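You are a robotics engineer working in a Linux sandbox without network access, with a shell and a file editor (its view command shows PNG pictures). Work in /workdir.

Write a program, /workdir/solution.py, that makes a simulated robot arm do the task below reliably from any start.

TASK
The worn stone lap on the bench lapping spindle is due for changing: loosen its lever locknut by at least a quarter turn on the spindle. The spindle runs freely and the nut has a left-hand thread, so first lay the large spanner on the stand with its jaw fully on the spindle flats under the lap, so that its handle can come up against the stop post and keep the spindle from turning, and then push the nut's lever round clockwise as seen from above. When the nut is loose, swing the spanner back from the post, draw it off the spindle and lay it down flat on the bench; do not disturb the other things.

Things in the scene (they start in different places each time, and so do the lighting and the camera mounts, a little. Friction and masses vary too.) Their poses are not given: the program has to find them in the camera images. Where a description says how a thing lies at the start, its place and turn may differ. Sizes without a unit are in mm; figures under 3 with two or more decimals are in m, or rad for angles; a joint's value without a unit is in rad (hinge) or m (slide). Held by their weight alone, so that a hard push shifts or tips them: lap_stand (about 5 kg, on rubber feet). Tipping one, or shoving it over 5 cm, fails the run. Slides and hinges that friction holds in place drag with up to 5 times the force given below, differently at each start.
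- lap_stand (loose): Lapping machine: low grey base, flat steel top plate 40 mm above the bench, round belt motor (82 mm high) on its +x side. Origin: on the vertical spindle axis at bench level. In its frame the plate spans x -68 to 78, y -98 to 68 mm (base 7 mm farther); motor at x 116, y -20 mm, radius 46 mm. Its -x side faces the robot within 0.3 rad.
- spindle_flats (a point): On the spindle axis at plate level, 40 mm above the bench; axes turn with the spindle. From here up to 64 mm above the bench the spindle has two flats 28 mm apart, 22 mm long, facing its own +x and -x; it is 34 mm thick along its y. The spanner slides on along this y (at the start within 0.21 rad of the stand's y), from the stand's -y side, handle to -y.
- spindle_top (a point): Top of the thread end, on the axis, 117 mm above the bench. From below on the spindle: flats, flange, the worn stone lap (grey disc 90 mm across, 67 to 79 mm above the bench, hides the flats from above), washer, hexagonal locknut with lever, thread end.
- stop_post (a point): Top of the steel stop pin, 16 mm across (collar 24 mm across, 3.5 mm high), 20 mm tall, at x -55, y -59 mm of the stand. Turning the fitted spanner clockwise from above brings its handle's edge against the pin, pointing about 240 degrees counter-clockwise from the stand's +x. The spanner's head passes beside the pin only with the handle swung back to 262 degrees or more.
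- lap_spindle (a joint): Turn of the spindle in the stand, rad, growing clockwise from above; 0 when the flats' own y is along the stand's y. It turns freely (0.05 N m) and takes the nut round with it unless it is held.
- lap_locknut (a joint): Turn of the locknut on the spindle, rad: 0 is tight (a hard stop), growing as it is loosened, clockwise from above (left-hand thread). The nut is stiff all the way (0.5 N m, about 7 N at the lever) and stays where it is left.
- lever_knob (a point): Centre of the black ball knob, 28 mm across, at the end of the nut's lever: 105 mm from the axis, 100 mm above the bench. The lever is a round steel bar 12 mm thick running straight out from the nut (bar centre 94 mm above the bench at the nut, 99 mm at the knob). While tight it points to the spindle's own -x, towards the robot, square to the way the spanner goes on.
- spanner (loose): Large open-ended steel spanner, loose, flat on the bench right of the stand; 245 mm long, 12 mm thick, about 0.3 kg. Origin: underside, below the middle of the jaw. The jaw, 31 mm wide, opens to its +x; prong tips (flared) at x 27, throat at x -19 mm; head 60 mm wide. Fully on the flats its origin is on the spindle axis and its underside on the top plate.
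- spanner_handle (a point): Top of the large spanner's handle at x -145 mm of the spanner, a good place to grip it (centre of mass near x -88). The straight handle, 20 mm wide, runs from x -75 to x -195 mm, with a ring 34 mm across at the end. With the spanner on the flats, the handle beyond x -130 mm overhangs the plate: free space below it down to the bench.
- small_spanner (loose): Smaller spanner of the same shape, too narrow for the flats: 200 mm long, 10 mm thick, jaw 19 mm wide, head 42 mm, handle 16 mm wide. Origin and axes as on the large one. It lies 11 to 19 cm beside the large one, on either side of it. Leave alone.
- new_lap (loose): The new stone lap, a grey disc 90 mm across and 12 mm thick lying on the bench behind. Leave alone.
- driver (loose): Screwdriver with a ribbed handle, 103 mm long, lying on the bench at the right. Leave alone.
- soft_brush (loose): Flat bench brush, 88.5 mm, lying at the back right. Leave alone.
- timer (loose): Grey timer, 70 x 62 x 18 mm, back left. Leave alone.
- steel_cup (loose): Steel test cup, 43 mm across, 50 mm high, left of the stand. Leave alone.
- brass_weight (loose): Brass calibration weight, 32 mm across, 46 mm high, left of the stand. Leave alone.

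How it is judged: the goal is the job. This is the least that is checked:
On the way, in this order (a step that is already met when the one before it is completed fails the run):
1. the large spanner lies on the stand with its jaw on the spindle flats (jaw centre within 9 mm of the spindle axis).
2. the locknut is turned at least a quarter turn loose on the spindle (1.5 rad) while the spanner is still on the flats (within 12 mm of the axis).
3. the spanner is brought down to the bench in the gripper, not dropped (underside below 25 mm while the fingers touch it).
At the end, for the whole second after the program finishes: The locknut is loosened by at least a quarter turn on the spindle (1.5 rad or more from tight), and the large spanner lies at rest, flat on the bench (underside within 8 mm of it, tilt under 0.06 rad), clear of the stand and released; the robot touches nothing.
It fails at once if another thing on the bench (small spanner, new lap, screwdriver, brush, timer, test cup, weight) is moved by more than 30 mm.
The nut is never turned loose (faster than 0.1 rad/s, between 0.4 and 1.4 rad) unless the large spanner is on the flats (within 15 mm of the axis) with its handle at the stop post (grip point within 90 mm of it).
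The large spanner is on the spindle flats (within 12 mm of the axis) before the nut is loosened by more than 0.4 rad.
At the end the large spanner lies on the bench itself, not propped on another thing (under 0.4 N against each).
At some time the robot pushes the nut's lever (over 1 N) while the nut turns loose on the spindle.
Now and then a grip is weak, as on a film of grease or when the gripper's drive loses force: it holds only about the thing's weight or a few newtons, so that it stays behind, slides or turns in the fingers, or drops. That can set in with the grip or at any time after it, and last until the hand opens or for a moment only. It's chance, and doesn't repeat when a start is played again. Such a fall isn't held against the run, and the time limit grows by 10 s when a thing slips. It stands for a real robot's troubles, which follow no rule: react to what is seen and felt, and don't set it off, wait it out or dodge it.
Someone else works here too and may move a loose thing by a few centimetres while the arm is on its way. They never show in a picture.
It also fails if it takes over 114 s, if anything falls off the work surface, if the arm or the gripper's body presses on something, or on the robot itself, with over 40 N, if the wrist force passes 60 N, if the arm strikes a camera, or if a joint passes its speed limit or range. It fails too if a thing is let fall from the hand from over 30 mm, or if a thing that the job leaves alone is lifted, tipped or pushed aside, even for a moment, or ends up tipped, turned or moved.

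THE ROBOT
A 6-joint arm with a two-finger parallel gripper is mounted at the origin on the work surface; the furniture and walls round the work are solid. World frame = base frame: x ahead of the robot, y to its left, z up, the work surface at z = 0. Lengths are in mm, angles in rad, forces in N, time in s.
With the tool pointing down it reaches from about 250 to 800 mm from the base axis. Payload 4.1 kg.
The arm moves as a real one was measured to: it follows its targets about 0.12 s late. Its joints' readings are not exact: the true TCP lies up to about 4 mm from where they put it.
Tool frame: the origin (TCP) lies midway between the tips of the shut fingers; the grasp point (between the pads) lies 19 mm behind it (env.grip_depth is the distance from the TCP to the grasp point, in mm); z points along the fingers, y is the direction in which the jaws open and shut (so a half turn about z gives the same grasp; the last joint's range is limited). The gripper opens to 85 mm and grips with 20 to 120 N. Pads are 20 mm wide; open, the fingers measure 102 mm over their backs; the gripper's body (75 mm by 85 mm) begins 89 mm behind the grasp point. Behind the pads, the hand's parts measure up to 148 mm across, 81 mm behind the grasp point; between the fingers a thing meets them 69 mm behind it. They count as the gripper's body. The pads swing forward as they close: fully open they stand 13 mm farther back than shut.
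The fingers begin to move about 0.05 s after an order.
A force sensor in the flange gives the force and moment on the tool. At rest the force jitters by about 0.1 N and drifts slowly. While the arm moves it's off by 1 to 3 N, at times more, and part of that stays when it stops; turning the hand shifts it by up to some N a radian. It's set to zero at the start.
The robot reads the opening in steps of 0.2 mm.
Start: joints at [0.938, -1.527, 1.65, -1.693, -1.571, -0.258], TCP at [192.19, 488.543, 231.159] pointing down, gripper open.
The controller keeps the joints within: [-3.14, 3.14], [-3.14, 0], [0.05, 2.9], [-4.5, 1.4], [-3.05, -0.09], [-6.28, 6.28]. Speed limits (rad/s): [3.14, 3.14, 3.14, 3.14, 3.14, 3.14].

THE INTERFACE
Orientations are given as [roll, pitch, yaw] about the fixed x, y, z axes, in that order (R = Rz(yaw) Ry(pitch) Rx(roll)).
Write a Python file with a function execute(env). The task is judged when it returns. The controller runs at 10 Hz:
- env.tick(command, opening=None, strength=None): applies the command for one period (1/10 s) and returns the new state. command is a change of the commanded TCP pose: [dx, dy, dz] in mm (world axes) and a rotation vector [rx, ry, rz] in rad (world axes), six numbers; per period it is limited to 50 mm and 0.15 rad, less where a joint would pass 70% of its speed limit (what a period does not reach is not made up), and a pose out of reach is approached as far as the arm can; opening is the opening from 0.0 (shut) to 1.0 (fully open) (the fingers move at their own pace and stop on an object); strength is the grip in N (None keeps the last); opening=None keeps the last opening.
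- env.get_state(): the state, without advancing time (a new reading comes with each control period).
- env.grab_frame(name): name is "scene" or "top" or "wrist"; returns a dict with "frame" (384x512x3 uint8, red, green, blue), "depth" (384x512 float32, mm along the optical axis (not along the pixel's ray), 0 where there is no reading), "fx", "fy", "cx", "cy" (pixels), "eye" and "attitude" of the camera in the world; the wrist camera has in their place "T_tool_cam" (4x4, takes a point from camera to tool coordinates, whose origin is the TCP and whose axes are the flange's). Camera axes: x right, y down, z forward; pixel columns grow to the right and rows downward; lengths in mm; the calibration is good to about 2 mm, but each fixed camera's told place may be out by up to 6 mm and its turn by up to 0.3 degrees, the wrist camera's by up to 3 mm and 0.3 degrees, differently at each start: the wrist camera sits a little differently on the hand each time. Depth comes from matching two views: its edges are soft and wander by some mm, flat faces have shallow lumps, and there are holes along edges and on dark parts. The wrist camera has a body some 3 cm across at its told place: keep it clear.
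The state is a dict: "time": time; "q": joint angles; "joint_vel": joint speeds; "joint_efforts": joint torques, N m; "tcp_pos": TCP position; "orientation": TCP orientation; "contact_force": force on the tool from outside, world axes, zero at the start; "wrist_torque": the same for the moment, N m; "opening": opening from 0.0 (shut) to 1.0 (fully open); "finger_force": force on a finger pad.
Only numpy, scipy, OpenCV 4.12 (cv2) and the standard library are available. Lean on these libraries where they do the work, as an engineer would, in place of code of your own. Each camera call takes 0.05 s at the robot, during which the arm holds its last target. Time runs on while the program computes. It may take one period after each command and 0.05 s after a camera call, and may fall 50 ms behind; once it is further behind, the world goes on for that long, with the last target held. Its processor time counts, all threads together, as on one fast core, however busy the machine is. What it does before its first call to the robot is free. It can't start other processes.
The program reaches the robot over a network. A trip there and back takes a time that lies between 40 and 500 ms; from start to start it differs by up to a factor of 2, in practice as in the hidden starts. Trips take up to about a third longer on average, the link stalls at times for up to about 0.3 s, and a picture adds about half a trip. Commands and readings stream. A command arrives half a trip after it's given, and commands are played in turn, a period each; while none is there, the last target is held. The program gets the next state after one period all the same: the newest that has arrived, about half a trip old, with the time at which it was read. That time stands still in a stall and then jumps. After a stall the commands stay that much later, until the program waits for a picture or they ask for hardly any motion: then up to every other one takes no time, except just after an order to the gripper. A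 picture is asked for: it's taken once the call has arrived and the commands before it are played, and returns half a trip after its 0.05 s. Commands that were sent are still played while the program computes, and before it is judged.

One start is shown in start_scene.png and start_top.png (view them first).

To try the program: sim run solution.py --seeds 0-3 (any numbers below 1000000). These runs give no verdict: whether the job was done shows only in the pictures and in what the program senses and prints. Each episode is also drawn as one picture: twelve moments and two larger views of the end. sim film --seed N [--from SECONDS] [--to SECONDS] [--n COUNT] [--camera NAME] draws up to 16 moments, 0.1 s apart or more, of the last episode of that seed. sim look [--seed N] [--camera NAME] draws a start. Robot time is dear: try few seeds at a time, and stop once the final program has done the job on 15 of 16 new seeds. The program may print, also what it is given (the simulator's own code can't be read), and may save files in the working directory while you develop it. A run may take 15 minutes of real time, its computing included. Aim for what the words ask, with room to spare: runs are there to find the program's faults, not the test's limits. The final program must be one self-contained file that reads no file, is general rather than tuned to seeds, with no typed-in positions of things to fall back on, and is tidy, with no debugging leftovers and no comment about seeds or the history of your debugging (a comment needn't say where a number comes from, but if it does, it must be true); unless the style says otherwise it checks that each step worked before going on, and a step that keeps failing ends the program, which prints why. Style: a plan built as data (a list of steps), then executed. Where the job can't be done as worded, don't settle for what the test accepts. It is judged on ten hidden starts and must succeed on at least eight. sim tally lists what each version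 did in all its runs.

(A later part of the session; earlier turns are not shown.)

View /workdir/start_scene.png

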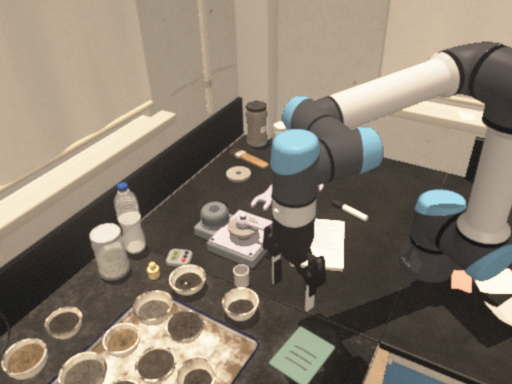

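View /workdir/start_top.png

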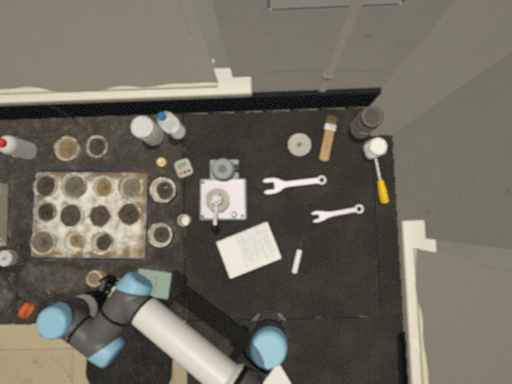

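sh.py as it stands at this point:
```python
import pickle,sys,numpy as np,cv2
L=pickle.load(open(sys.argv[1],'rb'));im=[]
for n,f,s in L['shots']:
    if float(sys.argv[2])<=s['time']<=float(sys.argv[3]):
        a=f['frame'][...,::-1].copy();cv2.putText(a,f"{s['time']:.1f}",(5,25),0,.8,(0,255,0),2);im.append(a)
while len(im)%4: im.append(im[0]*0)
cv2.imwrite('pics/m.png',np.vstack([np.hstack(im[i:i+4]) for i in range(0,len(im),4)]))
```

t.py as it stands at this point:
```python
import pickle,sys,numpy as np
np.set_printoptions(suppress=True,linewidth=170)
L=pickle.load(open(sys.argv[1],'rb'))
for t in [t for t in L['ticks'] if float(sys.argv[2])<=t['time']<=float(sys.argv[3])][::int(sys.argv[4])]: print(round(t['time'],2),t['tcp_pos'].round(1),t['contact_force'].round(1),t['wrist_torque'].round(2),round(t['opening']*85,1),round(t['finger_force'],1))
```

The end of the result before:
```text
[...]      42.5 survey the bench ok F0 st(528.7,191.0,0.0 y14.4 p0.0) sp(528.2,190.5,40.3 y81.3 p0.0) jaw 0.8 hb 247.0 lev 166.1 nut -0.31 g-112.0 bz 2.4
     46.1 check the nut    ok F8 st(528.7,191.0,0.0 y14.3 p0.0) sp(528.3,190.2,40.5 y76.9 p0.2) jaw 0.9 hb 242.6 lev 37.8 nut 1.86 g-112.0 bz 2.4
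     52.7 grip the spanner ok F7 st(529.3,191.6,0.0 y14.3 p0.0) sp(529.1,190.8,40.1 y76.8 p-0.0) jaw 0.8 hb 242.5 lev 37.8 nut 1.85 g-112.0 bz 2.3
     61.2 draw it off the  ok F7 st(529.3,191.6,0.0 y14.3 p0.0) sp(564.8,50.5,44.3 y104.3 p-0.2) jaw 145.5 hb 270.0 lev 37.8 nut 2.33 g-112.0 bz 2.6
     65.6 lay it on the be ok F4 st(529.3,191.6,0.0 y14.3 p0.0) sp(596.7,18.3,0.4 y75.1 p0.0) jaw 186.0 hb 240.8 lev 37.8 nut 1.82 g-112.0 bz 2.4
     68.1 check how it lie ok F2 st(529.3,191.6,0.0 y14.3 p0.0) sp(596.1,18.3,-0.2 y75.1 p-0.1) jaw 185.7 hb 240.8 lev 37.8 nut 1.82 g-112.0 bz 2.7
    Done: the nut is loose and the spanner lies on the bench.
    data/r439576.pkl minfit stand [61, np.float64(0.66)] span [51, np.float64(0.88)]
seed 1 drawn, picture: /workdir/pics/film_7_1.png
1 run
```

View /workdir/pics/film_7_1.png

```bash
cd /workdir; python3 sh.py data/r439576.pkl 0 100; python3 t.py data/r439576.pkl 10.5 13.6 2; echo; python3 t.py data/r439576.pkl 23.5 28.5 1;echo; python3 t.py data/r439576.pkl 33 43 4; echo; python3 t.py data/r439576.pkl 50 61 3
```

View /workdir/pics/m.png

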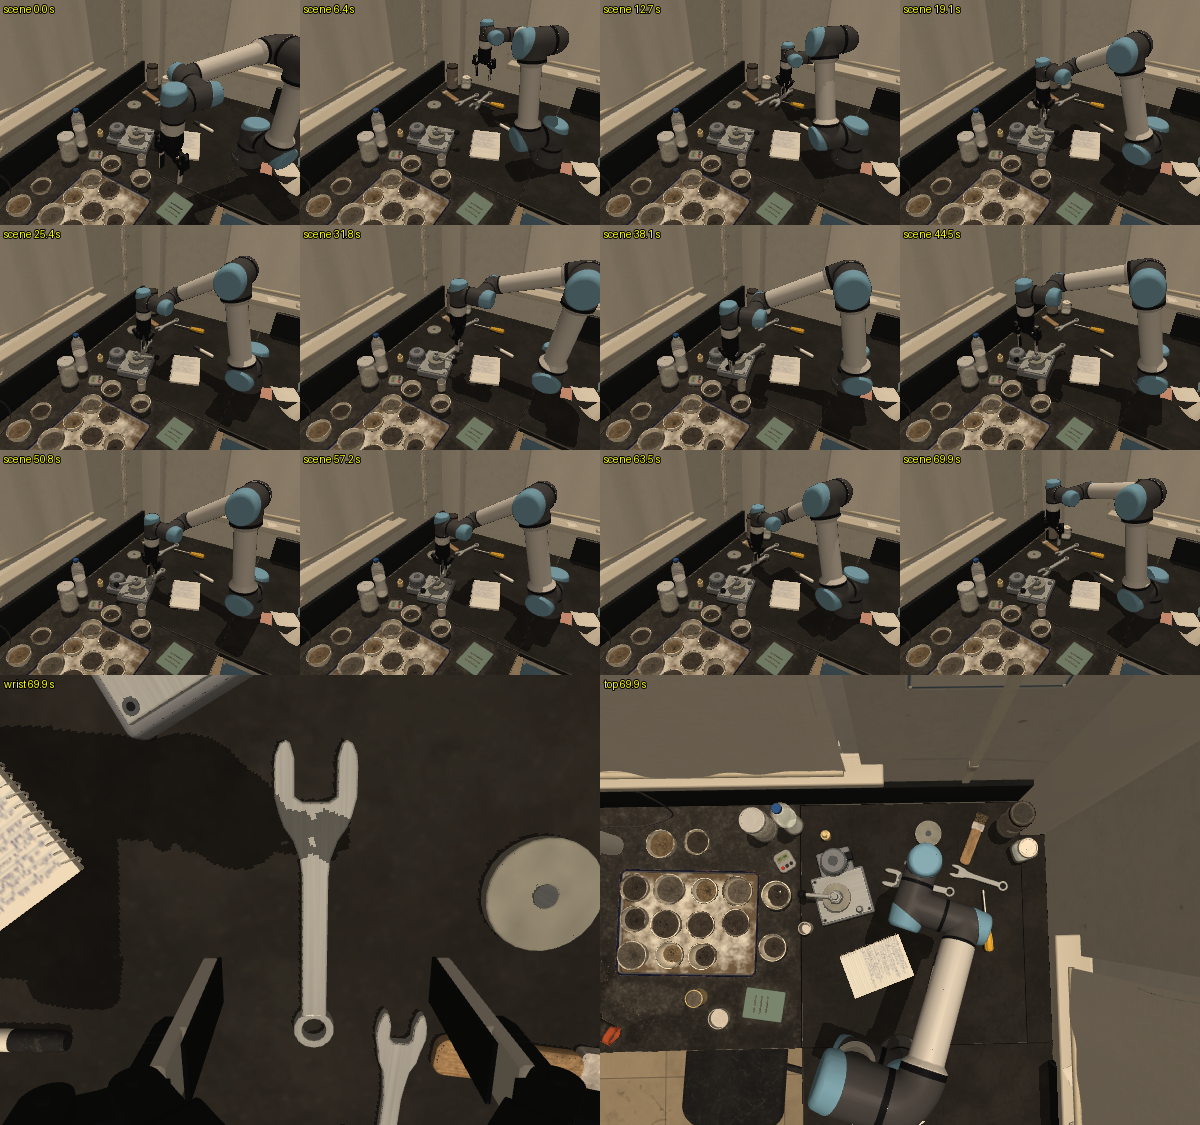

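```text
10.56 [ 500.3 -336.7   16.9] [ 1.1  1.1 -0.1] [-0.02  0.01  0.  ] 40.1 0.0
10.78 [ 500.2 -336.7   12. ] [0.8 1.  0.3] [-0.01  0.01 -0.01] 40.1 0.0
10.96 [ 500.2 -336.7    8. ] [1.2 1.4 0.4] [-0.02  0.01 -0.02] 40.1 0.0
11.17 [ 500.2 -336.7    5.2] [1.5 0.8 0.1] [-0.02  0.01 -0.02] 40.1 0.0
11.38 [ 500.2 -336.7    4.6] [1.5 0.8 0.1] [-0.02  0.01 -0.01] 40.1 0.0
11.57 [ 500.2 -336.7    4.6] [ 1.1  0.6 -0.4] [-0.02  0.01 -0.02] 30.4 0.0
11.78 [ 500.4 -336.9    4.9] [1.1 1.2 4. ] [ 0.15  0.05 -0.01] 16.3 45.4
11.96 [ 500.4 -336.9    4.9] [0.9 1.  4.2] [ 0.16  0.05 -0.01] 16.3 45.4
12.17 [ 500.2 -336.7    5.1] [ 1.1  0.6 -3.4] [-0.05 -0.01 -0.02] 16.3 44.8
12.37 [ 500.  -336.5    9.5] [ 0.6  0.7 -3.7] [-0.1   0.02  0.  ] 16.3 44.8
12.57 [ 500.1 -336.6   19.8] [ 0.9  1.6 -2.7] [-0.1   0.02 -0.  ] 16.3 44.8
12.76 [ 500.1 -336.6   30.1] [-0.1  1.  -2.5] [-0.1   0.02  0.01] 16.3 44.8
12.97 [ 500.1 -336.6   41.7] [ 1.5  0.8 -2.9] [-0.11  0.02 -0.01] 16.3 44.8
13.17 [ 500.1 -336.6   47.9] [ 0.7  1.2 -2.8] [-0.11  0.02 -0.01] 16.3 44.8
13.37 [ 500.1 -336.6   49.2] [ 1.3  1.2 -2.9] [-0.11  0.01 -0.01] 16.3 44.8

23.68 [565.8  84.8  50.2] [ 1.6  2.8 -2.7] [-0.09 -0.04 -0.03] 16.3 44.8
23.76 [565.8  84.8  50.2] [ 1.9  3.  -2.6] [-0.08 -0.04 -0.03] 16.3 44.8
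23.87 [565.8  84.8  50.2] [ 1.7  3.  -2.6] [-0.09 -0.04 -0.04] 16.3 44.8
23.98 [565.8  84.8  49.9] [ 2.2  2.9 -2.9] [-0.09 -0.04 -0.03] 16.3 44.8
24.07 [565.8  84.8  49.4] [ 1.6  2.7 -3.2] [-0.1  -0.05 -0.03] 16.3 44.8
24.16 [565.8  84.8  48.9] [ 1.4  2.7 -2.6] [-0.09 -0.04 -0.03] 16.3 44.8
24.27 [565.8  84.8  48. ] [ 1.7  2.8 -2.3] [-0.08 -0.04 -0.03] 16.3 44.8
24.37 [565.8  84.8  47.3] [ 1.8  3.  -3. ] [-0.09 -0.04 -0.03] 16.3 44.8
24.48 [565.8  84.8  46.5] [ 1.6  2.6 -3.3] [-0.1  -0.04 -0.03] 16.3 44.8
24.57 [565.8  84.8  46. ] [ 1.7  2.7 -3.2] [-0.1  -0.03 -0.03] 16.3 44.8
24.67 [565.8  84.8  45.6] [ 1.9  2.9 -3. ] [-0.09 -0.04 -0.03] 16.3 44.8
24.77 [565.8  84.8  45.5] [ 1.9  2.9 -2.9] [-0.09 -0.05 -0.04] 16.3 44.8
24.87 [565.5  84.7  45.4] [ 2.   2.7 -2.8] [-0.09 -0.06 -0.04] 16.3 44.8
24.94 [564.8  84.5  45.4] [ 2.4  3.1 -3.4] [-0.09 -0.07 -0.04] 16.3 44.8
25.03 [563.3  84.   45.4] [ 2.6  2.5 -3.3] [-0.09 -0.06 -0.04] 16.3 44.8
25.18 [559.4  82.9  45.4] [ 2.9  2.7 -2.3] [-0.09 -0.06 -0.04] 16.3 44.8
25.27 [556.2  82.   45.4] [ 2.4  2.3 -2.9] [-0.11 -0.04 -0.03] 16.3 44.8
25.38 [552.2  81.1  45.4] [ 1.3  2.6 -3.9] [-0.11 -0.04 -0.03] 16.3 44.8
25.48 [548.4  80.4  45.4] [ 2.3  2.6 -3.2] [-0.07 -0.14 -0.07] 16.3 44.8
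25.56 [545.3  79.9  45.5] [ 2.8  2.1 -3.9] [-0.04 -0.27 -0.04] 16.3 44.8
25.68 [541.   79.4  45.6] [ 4.2  2.4 -3.6] [ 0.05 -0.61  0.01] 16.3 44.8
25.77 [537.1  79.   45.6] [ 3.1  2.5 -3.1] [-0.03 -0.56  0.03] 16.3 44.8
25.88 [533.3  78.8  45.6] [ 4.   2.2 -3.2] [-0.12 -0.56  0.03] 16.3 44.8
25.97 [529.8  78.7  45.6] [ 4.1  1.1 -2.9] [-0.19 -0.58  0.02] 16.3 44.8
26.06 [526.3  78.7  45.6] [ 4.8  0.3 -3.6] [-0.27 -0.59  0.02] 16.3 44.8
26.17 [522.1  78.9  45.6] [ 3.1  1.3 -3.4] [-0.27 -0.58  0.03] 16.3 44.8
26.27 [517.9  79.2  45.6] [ 4.  -0.5 -3.2] [-0.37 -0.57  0.03] 16.3 44.8
26.36 [514.8  79.6  45.6] [ 3.   0.2 -3.8] [-0.41 -0.55  0.04] 16.3 44.8
26.48 [510.6  80.2  45.6] [ 2.8  0.5 -3.9] [-0.36 -0.54  0.03] 16.3 44.8
26.57 [508.   80.6  45.6] [ 2.5 -0.3 -3.7] [-0.38 -0.53  0.03] 16.3 44.8
26.68 [506.3  81.   45.6] [ 2.7 -0.7 -2.9] [-0.39 -0.59  0.01] 16.3 44.8
26.77 [505.5  81.1  45.6] [ 2.6 -0.6 -2.8] [-0.37 -0.57  0.01] 16.3 44.8
26.8 [505.4  81.1  45.6] [ 2.4 -0.8 -2.7] [-0.36 -0.57  0.01] 16.3 44.8
26.97 [505.3  81.2  45.6] [ 2.5 -0.5 -3.1] [-0.37 -0.56  0.02] 16.3 44.8
27.07 [505.3  81.2  45.6] [ 2.8 -0.7 -2.8] [-0.36 -0.56  0.03] 16.3 44.8
27.18 [505.3  81.3  45.7] [1.1 0.1 0.1] [-0.02  0.01 -0.02] 30.8 0.0
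27.27 [505.3  81.3  45.7] [ 0.9  0.2 -0.2] [-0.03  0.01 -0.02] 39.9 0.0
27.38 [505.3  81.3  45.7] [ 0.9  0.1 -0.2] [-0.02  0.   -0.01] 40.1 0.0
27.48 [505.3  81.3  45.7] [1.1 0.4 0.1] [-0.03  0.   -0.01] 40.1 0.0
27.57 [505.2  81.3  45.7] [ 0.7  0.2 -0.6] [-0.03  0.   -0.  ] 40.1 0.0
27.68 [505.1  81.3  48.3] [ 1.4 -0.1 -0.4] [-0.02 -0.   -0.01] 40.1 0.0
27.77 [505.1  81.3  54. ] [ 0.4  0.8 -0.9] [-0.03  0.01 -0.01] 40.1 0.0
27.87 [505.2  81.3  64.2] [ 0.1  0.9 -1.4] [-0.02  0.01 -0.01] 40.1 0.0
27.98 [505.3  81.3  80. ] [ 0.4  0.3 -0.5] [-0.03  0.01 -0.  ] 40.1 0.0
28.04 [505.4  81.3  91. ] [ 1.4  0.9 -0.7] [-0.04  0.   -0.  ] 40.1 0.0
28.18 [505.5  81.3 113.5] [ 0.5  1.1 -0.1] [-0.03  0.01 -0.  ] 40.1 0.0
28.27 [505.5  81.3 126.9] [ 0.4 -0.   0.5] [-0.02  0.01 -0.01] 40.1 0.0
28.35 [505.5  81.3 136.3] [1.6 0.3 0.2] [-0.03  0.01 -0.01] 40.1 0.0
28.48 [505.5  81.3 144.9] [1.3 0.5 1. ] [-0.03  0.01 -0.01] 40.5 0.0

33.09 [423.9 159.6  92.9] [-5.1 -0.5 -0.4] [-0.02  0.03 -0.02] 0.0 0.0
33.49 [424.  159.6  88.4] [-4.7 -0.   0.5] [-0.02  0.02 -0.02] 0.0 0.0
33.89 [422.9 163.4  88.4] [-4.6 -0.6  0. ] [-0.03  0.03 -0.02] 0.0 0.0
34.27 [420.3 176.8  88.4] [-5.7 -2.7  0.9] [-0.72  0.04 -0.04] -0.0 1.2
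34.69 [419.4 192.6  88.4] [-6.7 -2.   0.9] [-0.69  0.29 -0.04] -0.0 1.2
35.09 [420.6 207.7  88.4] [-7.4 -1.4  2.4] [-0.74  0.6  -0.03] -0.0 1.6
35.49 [423.9 222.4  88.3] [-10.8  -4.2   4.7] [-1.62  1.48 -0.02] -0.0 3.8
35.89 [429.1 236.6  88.3] [-13.8  -3.6   5.8] [-1.53  2.05 -0.04] -0.0 4.3
36.28 [436.2 249.8  88.3] [-14.8  -0.6   5.9] [-1.1   2.41 -0.04] -0.0 4.4
36.69 [445.4 262.5  88.3] [-15.3   0.    7.7] [-0.66  2.65 -0.04] -0.0 4.5
37.09 [456.1 273.5  88.4] [-16.4   3.1   7.1] [-0.2   2.78 -0.07] -0.0 4.5
37.48 [468.  282.7  88.5] [-15.3   5.8   7.5] [ 0.27  2.8  -0.07] -0.0 4.6
37.89 [481.  290.2  88.5] [-15.5   7.6   8.5] [ 0.65  2.77 -0.07] -0.0 4.6
38.29 [495.1 295.9  88.6] [-14.    8.    7.2] [ 1.    2.65 -0.09] -0.0 4.6
38.67 [509.1 299.4  88.7] [-14.4  10.8   7.9] [ 1.16  2.49 -0.11] -0.0 4.5
38.92 [518.5 300.7  88.7] [-13.8  10.7   7.1] [ 1.32  2.38 -0.1 ] -0.0 4.5
39.49 [533.5 301.1  88.8] [-13.1  12.4   6.9] [ 1.5   2.19 -0.13] -0.0 4.4
39.85 [547.1 299.6  88.8] [-12.6  12.7   6.9] [ 1.67  2.   -0.14] -0.0 4.4
40.28 [563.1 295.6  88.8] [-10.2  14.3   6.5] [ 1.79  1.79 -0.14] -0.0 4.3
40.69 [576.  290.4  88.9] [-9.5 13.6  6.6] [ 1.8   1.63 -0.14] -0.0 4.2
41.09 [578.1 289.4  88.9] [-8.1 14.4  6.5] [ 1.83  1.57 -0.14] -0.0 4.2
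41.46 [578.1 289.4  88.9] [-8.4 14.   7.1] [ 1.82  1.57 -0.14] -0.0 4.2
41.89 [577.9 289.5  88.9] [-7.2 13.6  6.3] [ 1.72  1.12 -0.15] -0.0 3.5
42.29 [572.6 291.2  88.4] [-3.5  7.   0.7] [ 0.02  0.03 -0.14] 0.0 0.0

50.02 [503.2  80.8  63.9] [0.5 1.2 0. ] [-0.02 -0.   -0.  ] 40.1 0.0
50.33 [503.3  80.7  59.7] [0.3 0.8 0.8] [-0.01 -0.    0.01] 40.1 0.0
50.64 [503.4  80.7  54.1] [0.7 0.2 0.7] [-0.01 -0.   -0.01] 40.1 0.0
50.94 [503.3  80.7  47.5] [1.2 1.1 0.6] [-0.02 -0.01 -0.01] 40.1 0.0
51.24 [503.3  80.7  44.7] [ 0.7  0.7 -0. ] [-0.02  0.    0.  ] 40.1 0.0
51.53 [503.4  80.7  44.6] [0.8 0.7 0. ] [-0.02 -0.   -0.01] 29.1 0.0
51.82 [503.6  80.6  44.9] [0.  0.1 4.6] [-0.16  0.24  0.02] 16.3 45.4
52.13 [503.6  80.7  44.9] [0.2 0.2 4.5] [-0.16  0.19  0.03] 16.3 45.3
52.44 [503.5  80.7  45.1] [ 2.2  0.7 -1.6] [-0.11 -0.44 -0.02] 16.3 44.8
53.11 [503.8  80.5  45.1] [-0.2  0.7 -2.2] [-0.08  0.22 -0.12] 16.3 44.8
53.41 [510.3  79.3  45.1] [-1.1 -0.1 -1.6] [-0.12  0.41 -0.13] 16.3 44.8
53.71 [521.9  78.1  45.1] [-0.4  2.2 -0.4] [ 0.13  0.48 -0.09] 16.3 44.9
54.01 [533.7  78.   45.2] [-1.1  2.8 -0.3] [ 0.27  0.61 -0.09] 16.3 44.9
54.31 [544.9  79.1  45.2] [-1.1  2.9  0.9] [ 0.41  0.73 -0.1 ] 16.3 45.0
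54.6 [556.1  81.3  45.2] [-1.6  3.5  1.3] [ 0.54  0.9  -0.11] 16.3 45.1
54.9 [564.2  83.7  45.2] [-1.8  5.2  2.2] [ 0.67  1.06 -0.09] 16.3 45.1
55.2 [565.2  84.   45.2] [-1.5  5.6  1.7] [ 0.65  1.01 -0.12] 16.3 45.1
55.5 [565.2  84.   45.2] [-1.7  5.8  1.9] [ 0.66  1.02 -0.12] 16.3 45.1
55.81 [565.2  84.   45.2] [-1.6  5.7  1.7] [ 0.67  1.02 -0.12] 16.3 45.1
56.11 [565.2  84.   45.2] [-1.4  5.6  1.7] [ 0.67  1.01 -0.13] 16.3 45.1
56.41 [562.9  83.   45.3] [ 1.3  2.2 -0.4] [-0.06  0.19 -0.08] 16.3 44.9
56.69 [558.2  81.5  45.2] [ 1.5  2.2 -1.1] [-0.03  0.04 -0.07] 16.3 44.9
57.01 [557.4  81.3  45.2] [ 1.3  2.3 -0.5] [-0.06  0.03 -0.05] 16.3 44.9
57.31 [557.2  81.3  46.5] [ 2.   2.9 -4.5] [-0.1   0.   -0.12] 16.3 44.6
57.61 [557.1  81.3  49.3] [ 1.6  3.2 -5. ] [-0.29 -0.1  -0.12] 16.3 44.5
57.89 [557.9  78.5  49.7] [ 1.2  5.7 -3.3] [ 0.5   0.14 -0.12] 16.3 44.6
58.21 [560.7  67.8  49.8] [ 1.2  2.8 -3.5] [-0.09 -0.   -0.02] 16.3 44.7
58.5 [563.4  57.1  49.8] [ 1.1  2.9 -3.5] [-0.09 -0.03 -0.02] 16.3 44.7
58.8 [566.2  46.   49.8] [ 1.9  3.  -3.9] [-0.1  -0.04 -0.04] 16.3 44.7
59.11 [569.   35.   49.8] [ 1.4  1.6 -3.5] [-0.11 -0.03 -0.03] 16.3 44.7
59.41 [570.3  29.9  49.8] [ 1.8  2.8 -2.9] [-0.05 -0.02 -0.03] 16.3 44.7
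59.7 [572.8  20.1  49.8] [ 1.4  3.6 -2.9] [-0.02 -0.01 -0.03] 16.3 44.7
60.01 [579.4  -5.5  49.8] [ 0.6  2.9 -3.9] [-0.1  -0.02 -0.01] 16.3 44.7
60.29 [585.7 -30.5  49.8] [ 2.1  2.1 -3.6] [-0.1  -0.03 -0.03] 16.3 44.7
60.58 [591.2 -52.1  49.8] [ 1.6  2.  -4. ] [-0.15 -0.03 -0.04] 16.3 44.7
60.91 [592.8 -58.4  49.8] [ 1.4  2.4 -3.5] [-0.1  -0.02 -0.02] 16.3 44.7
```

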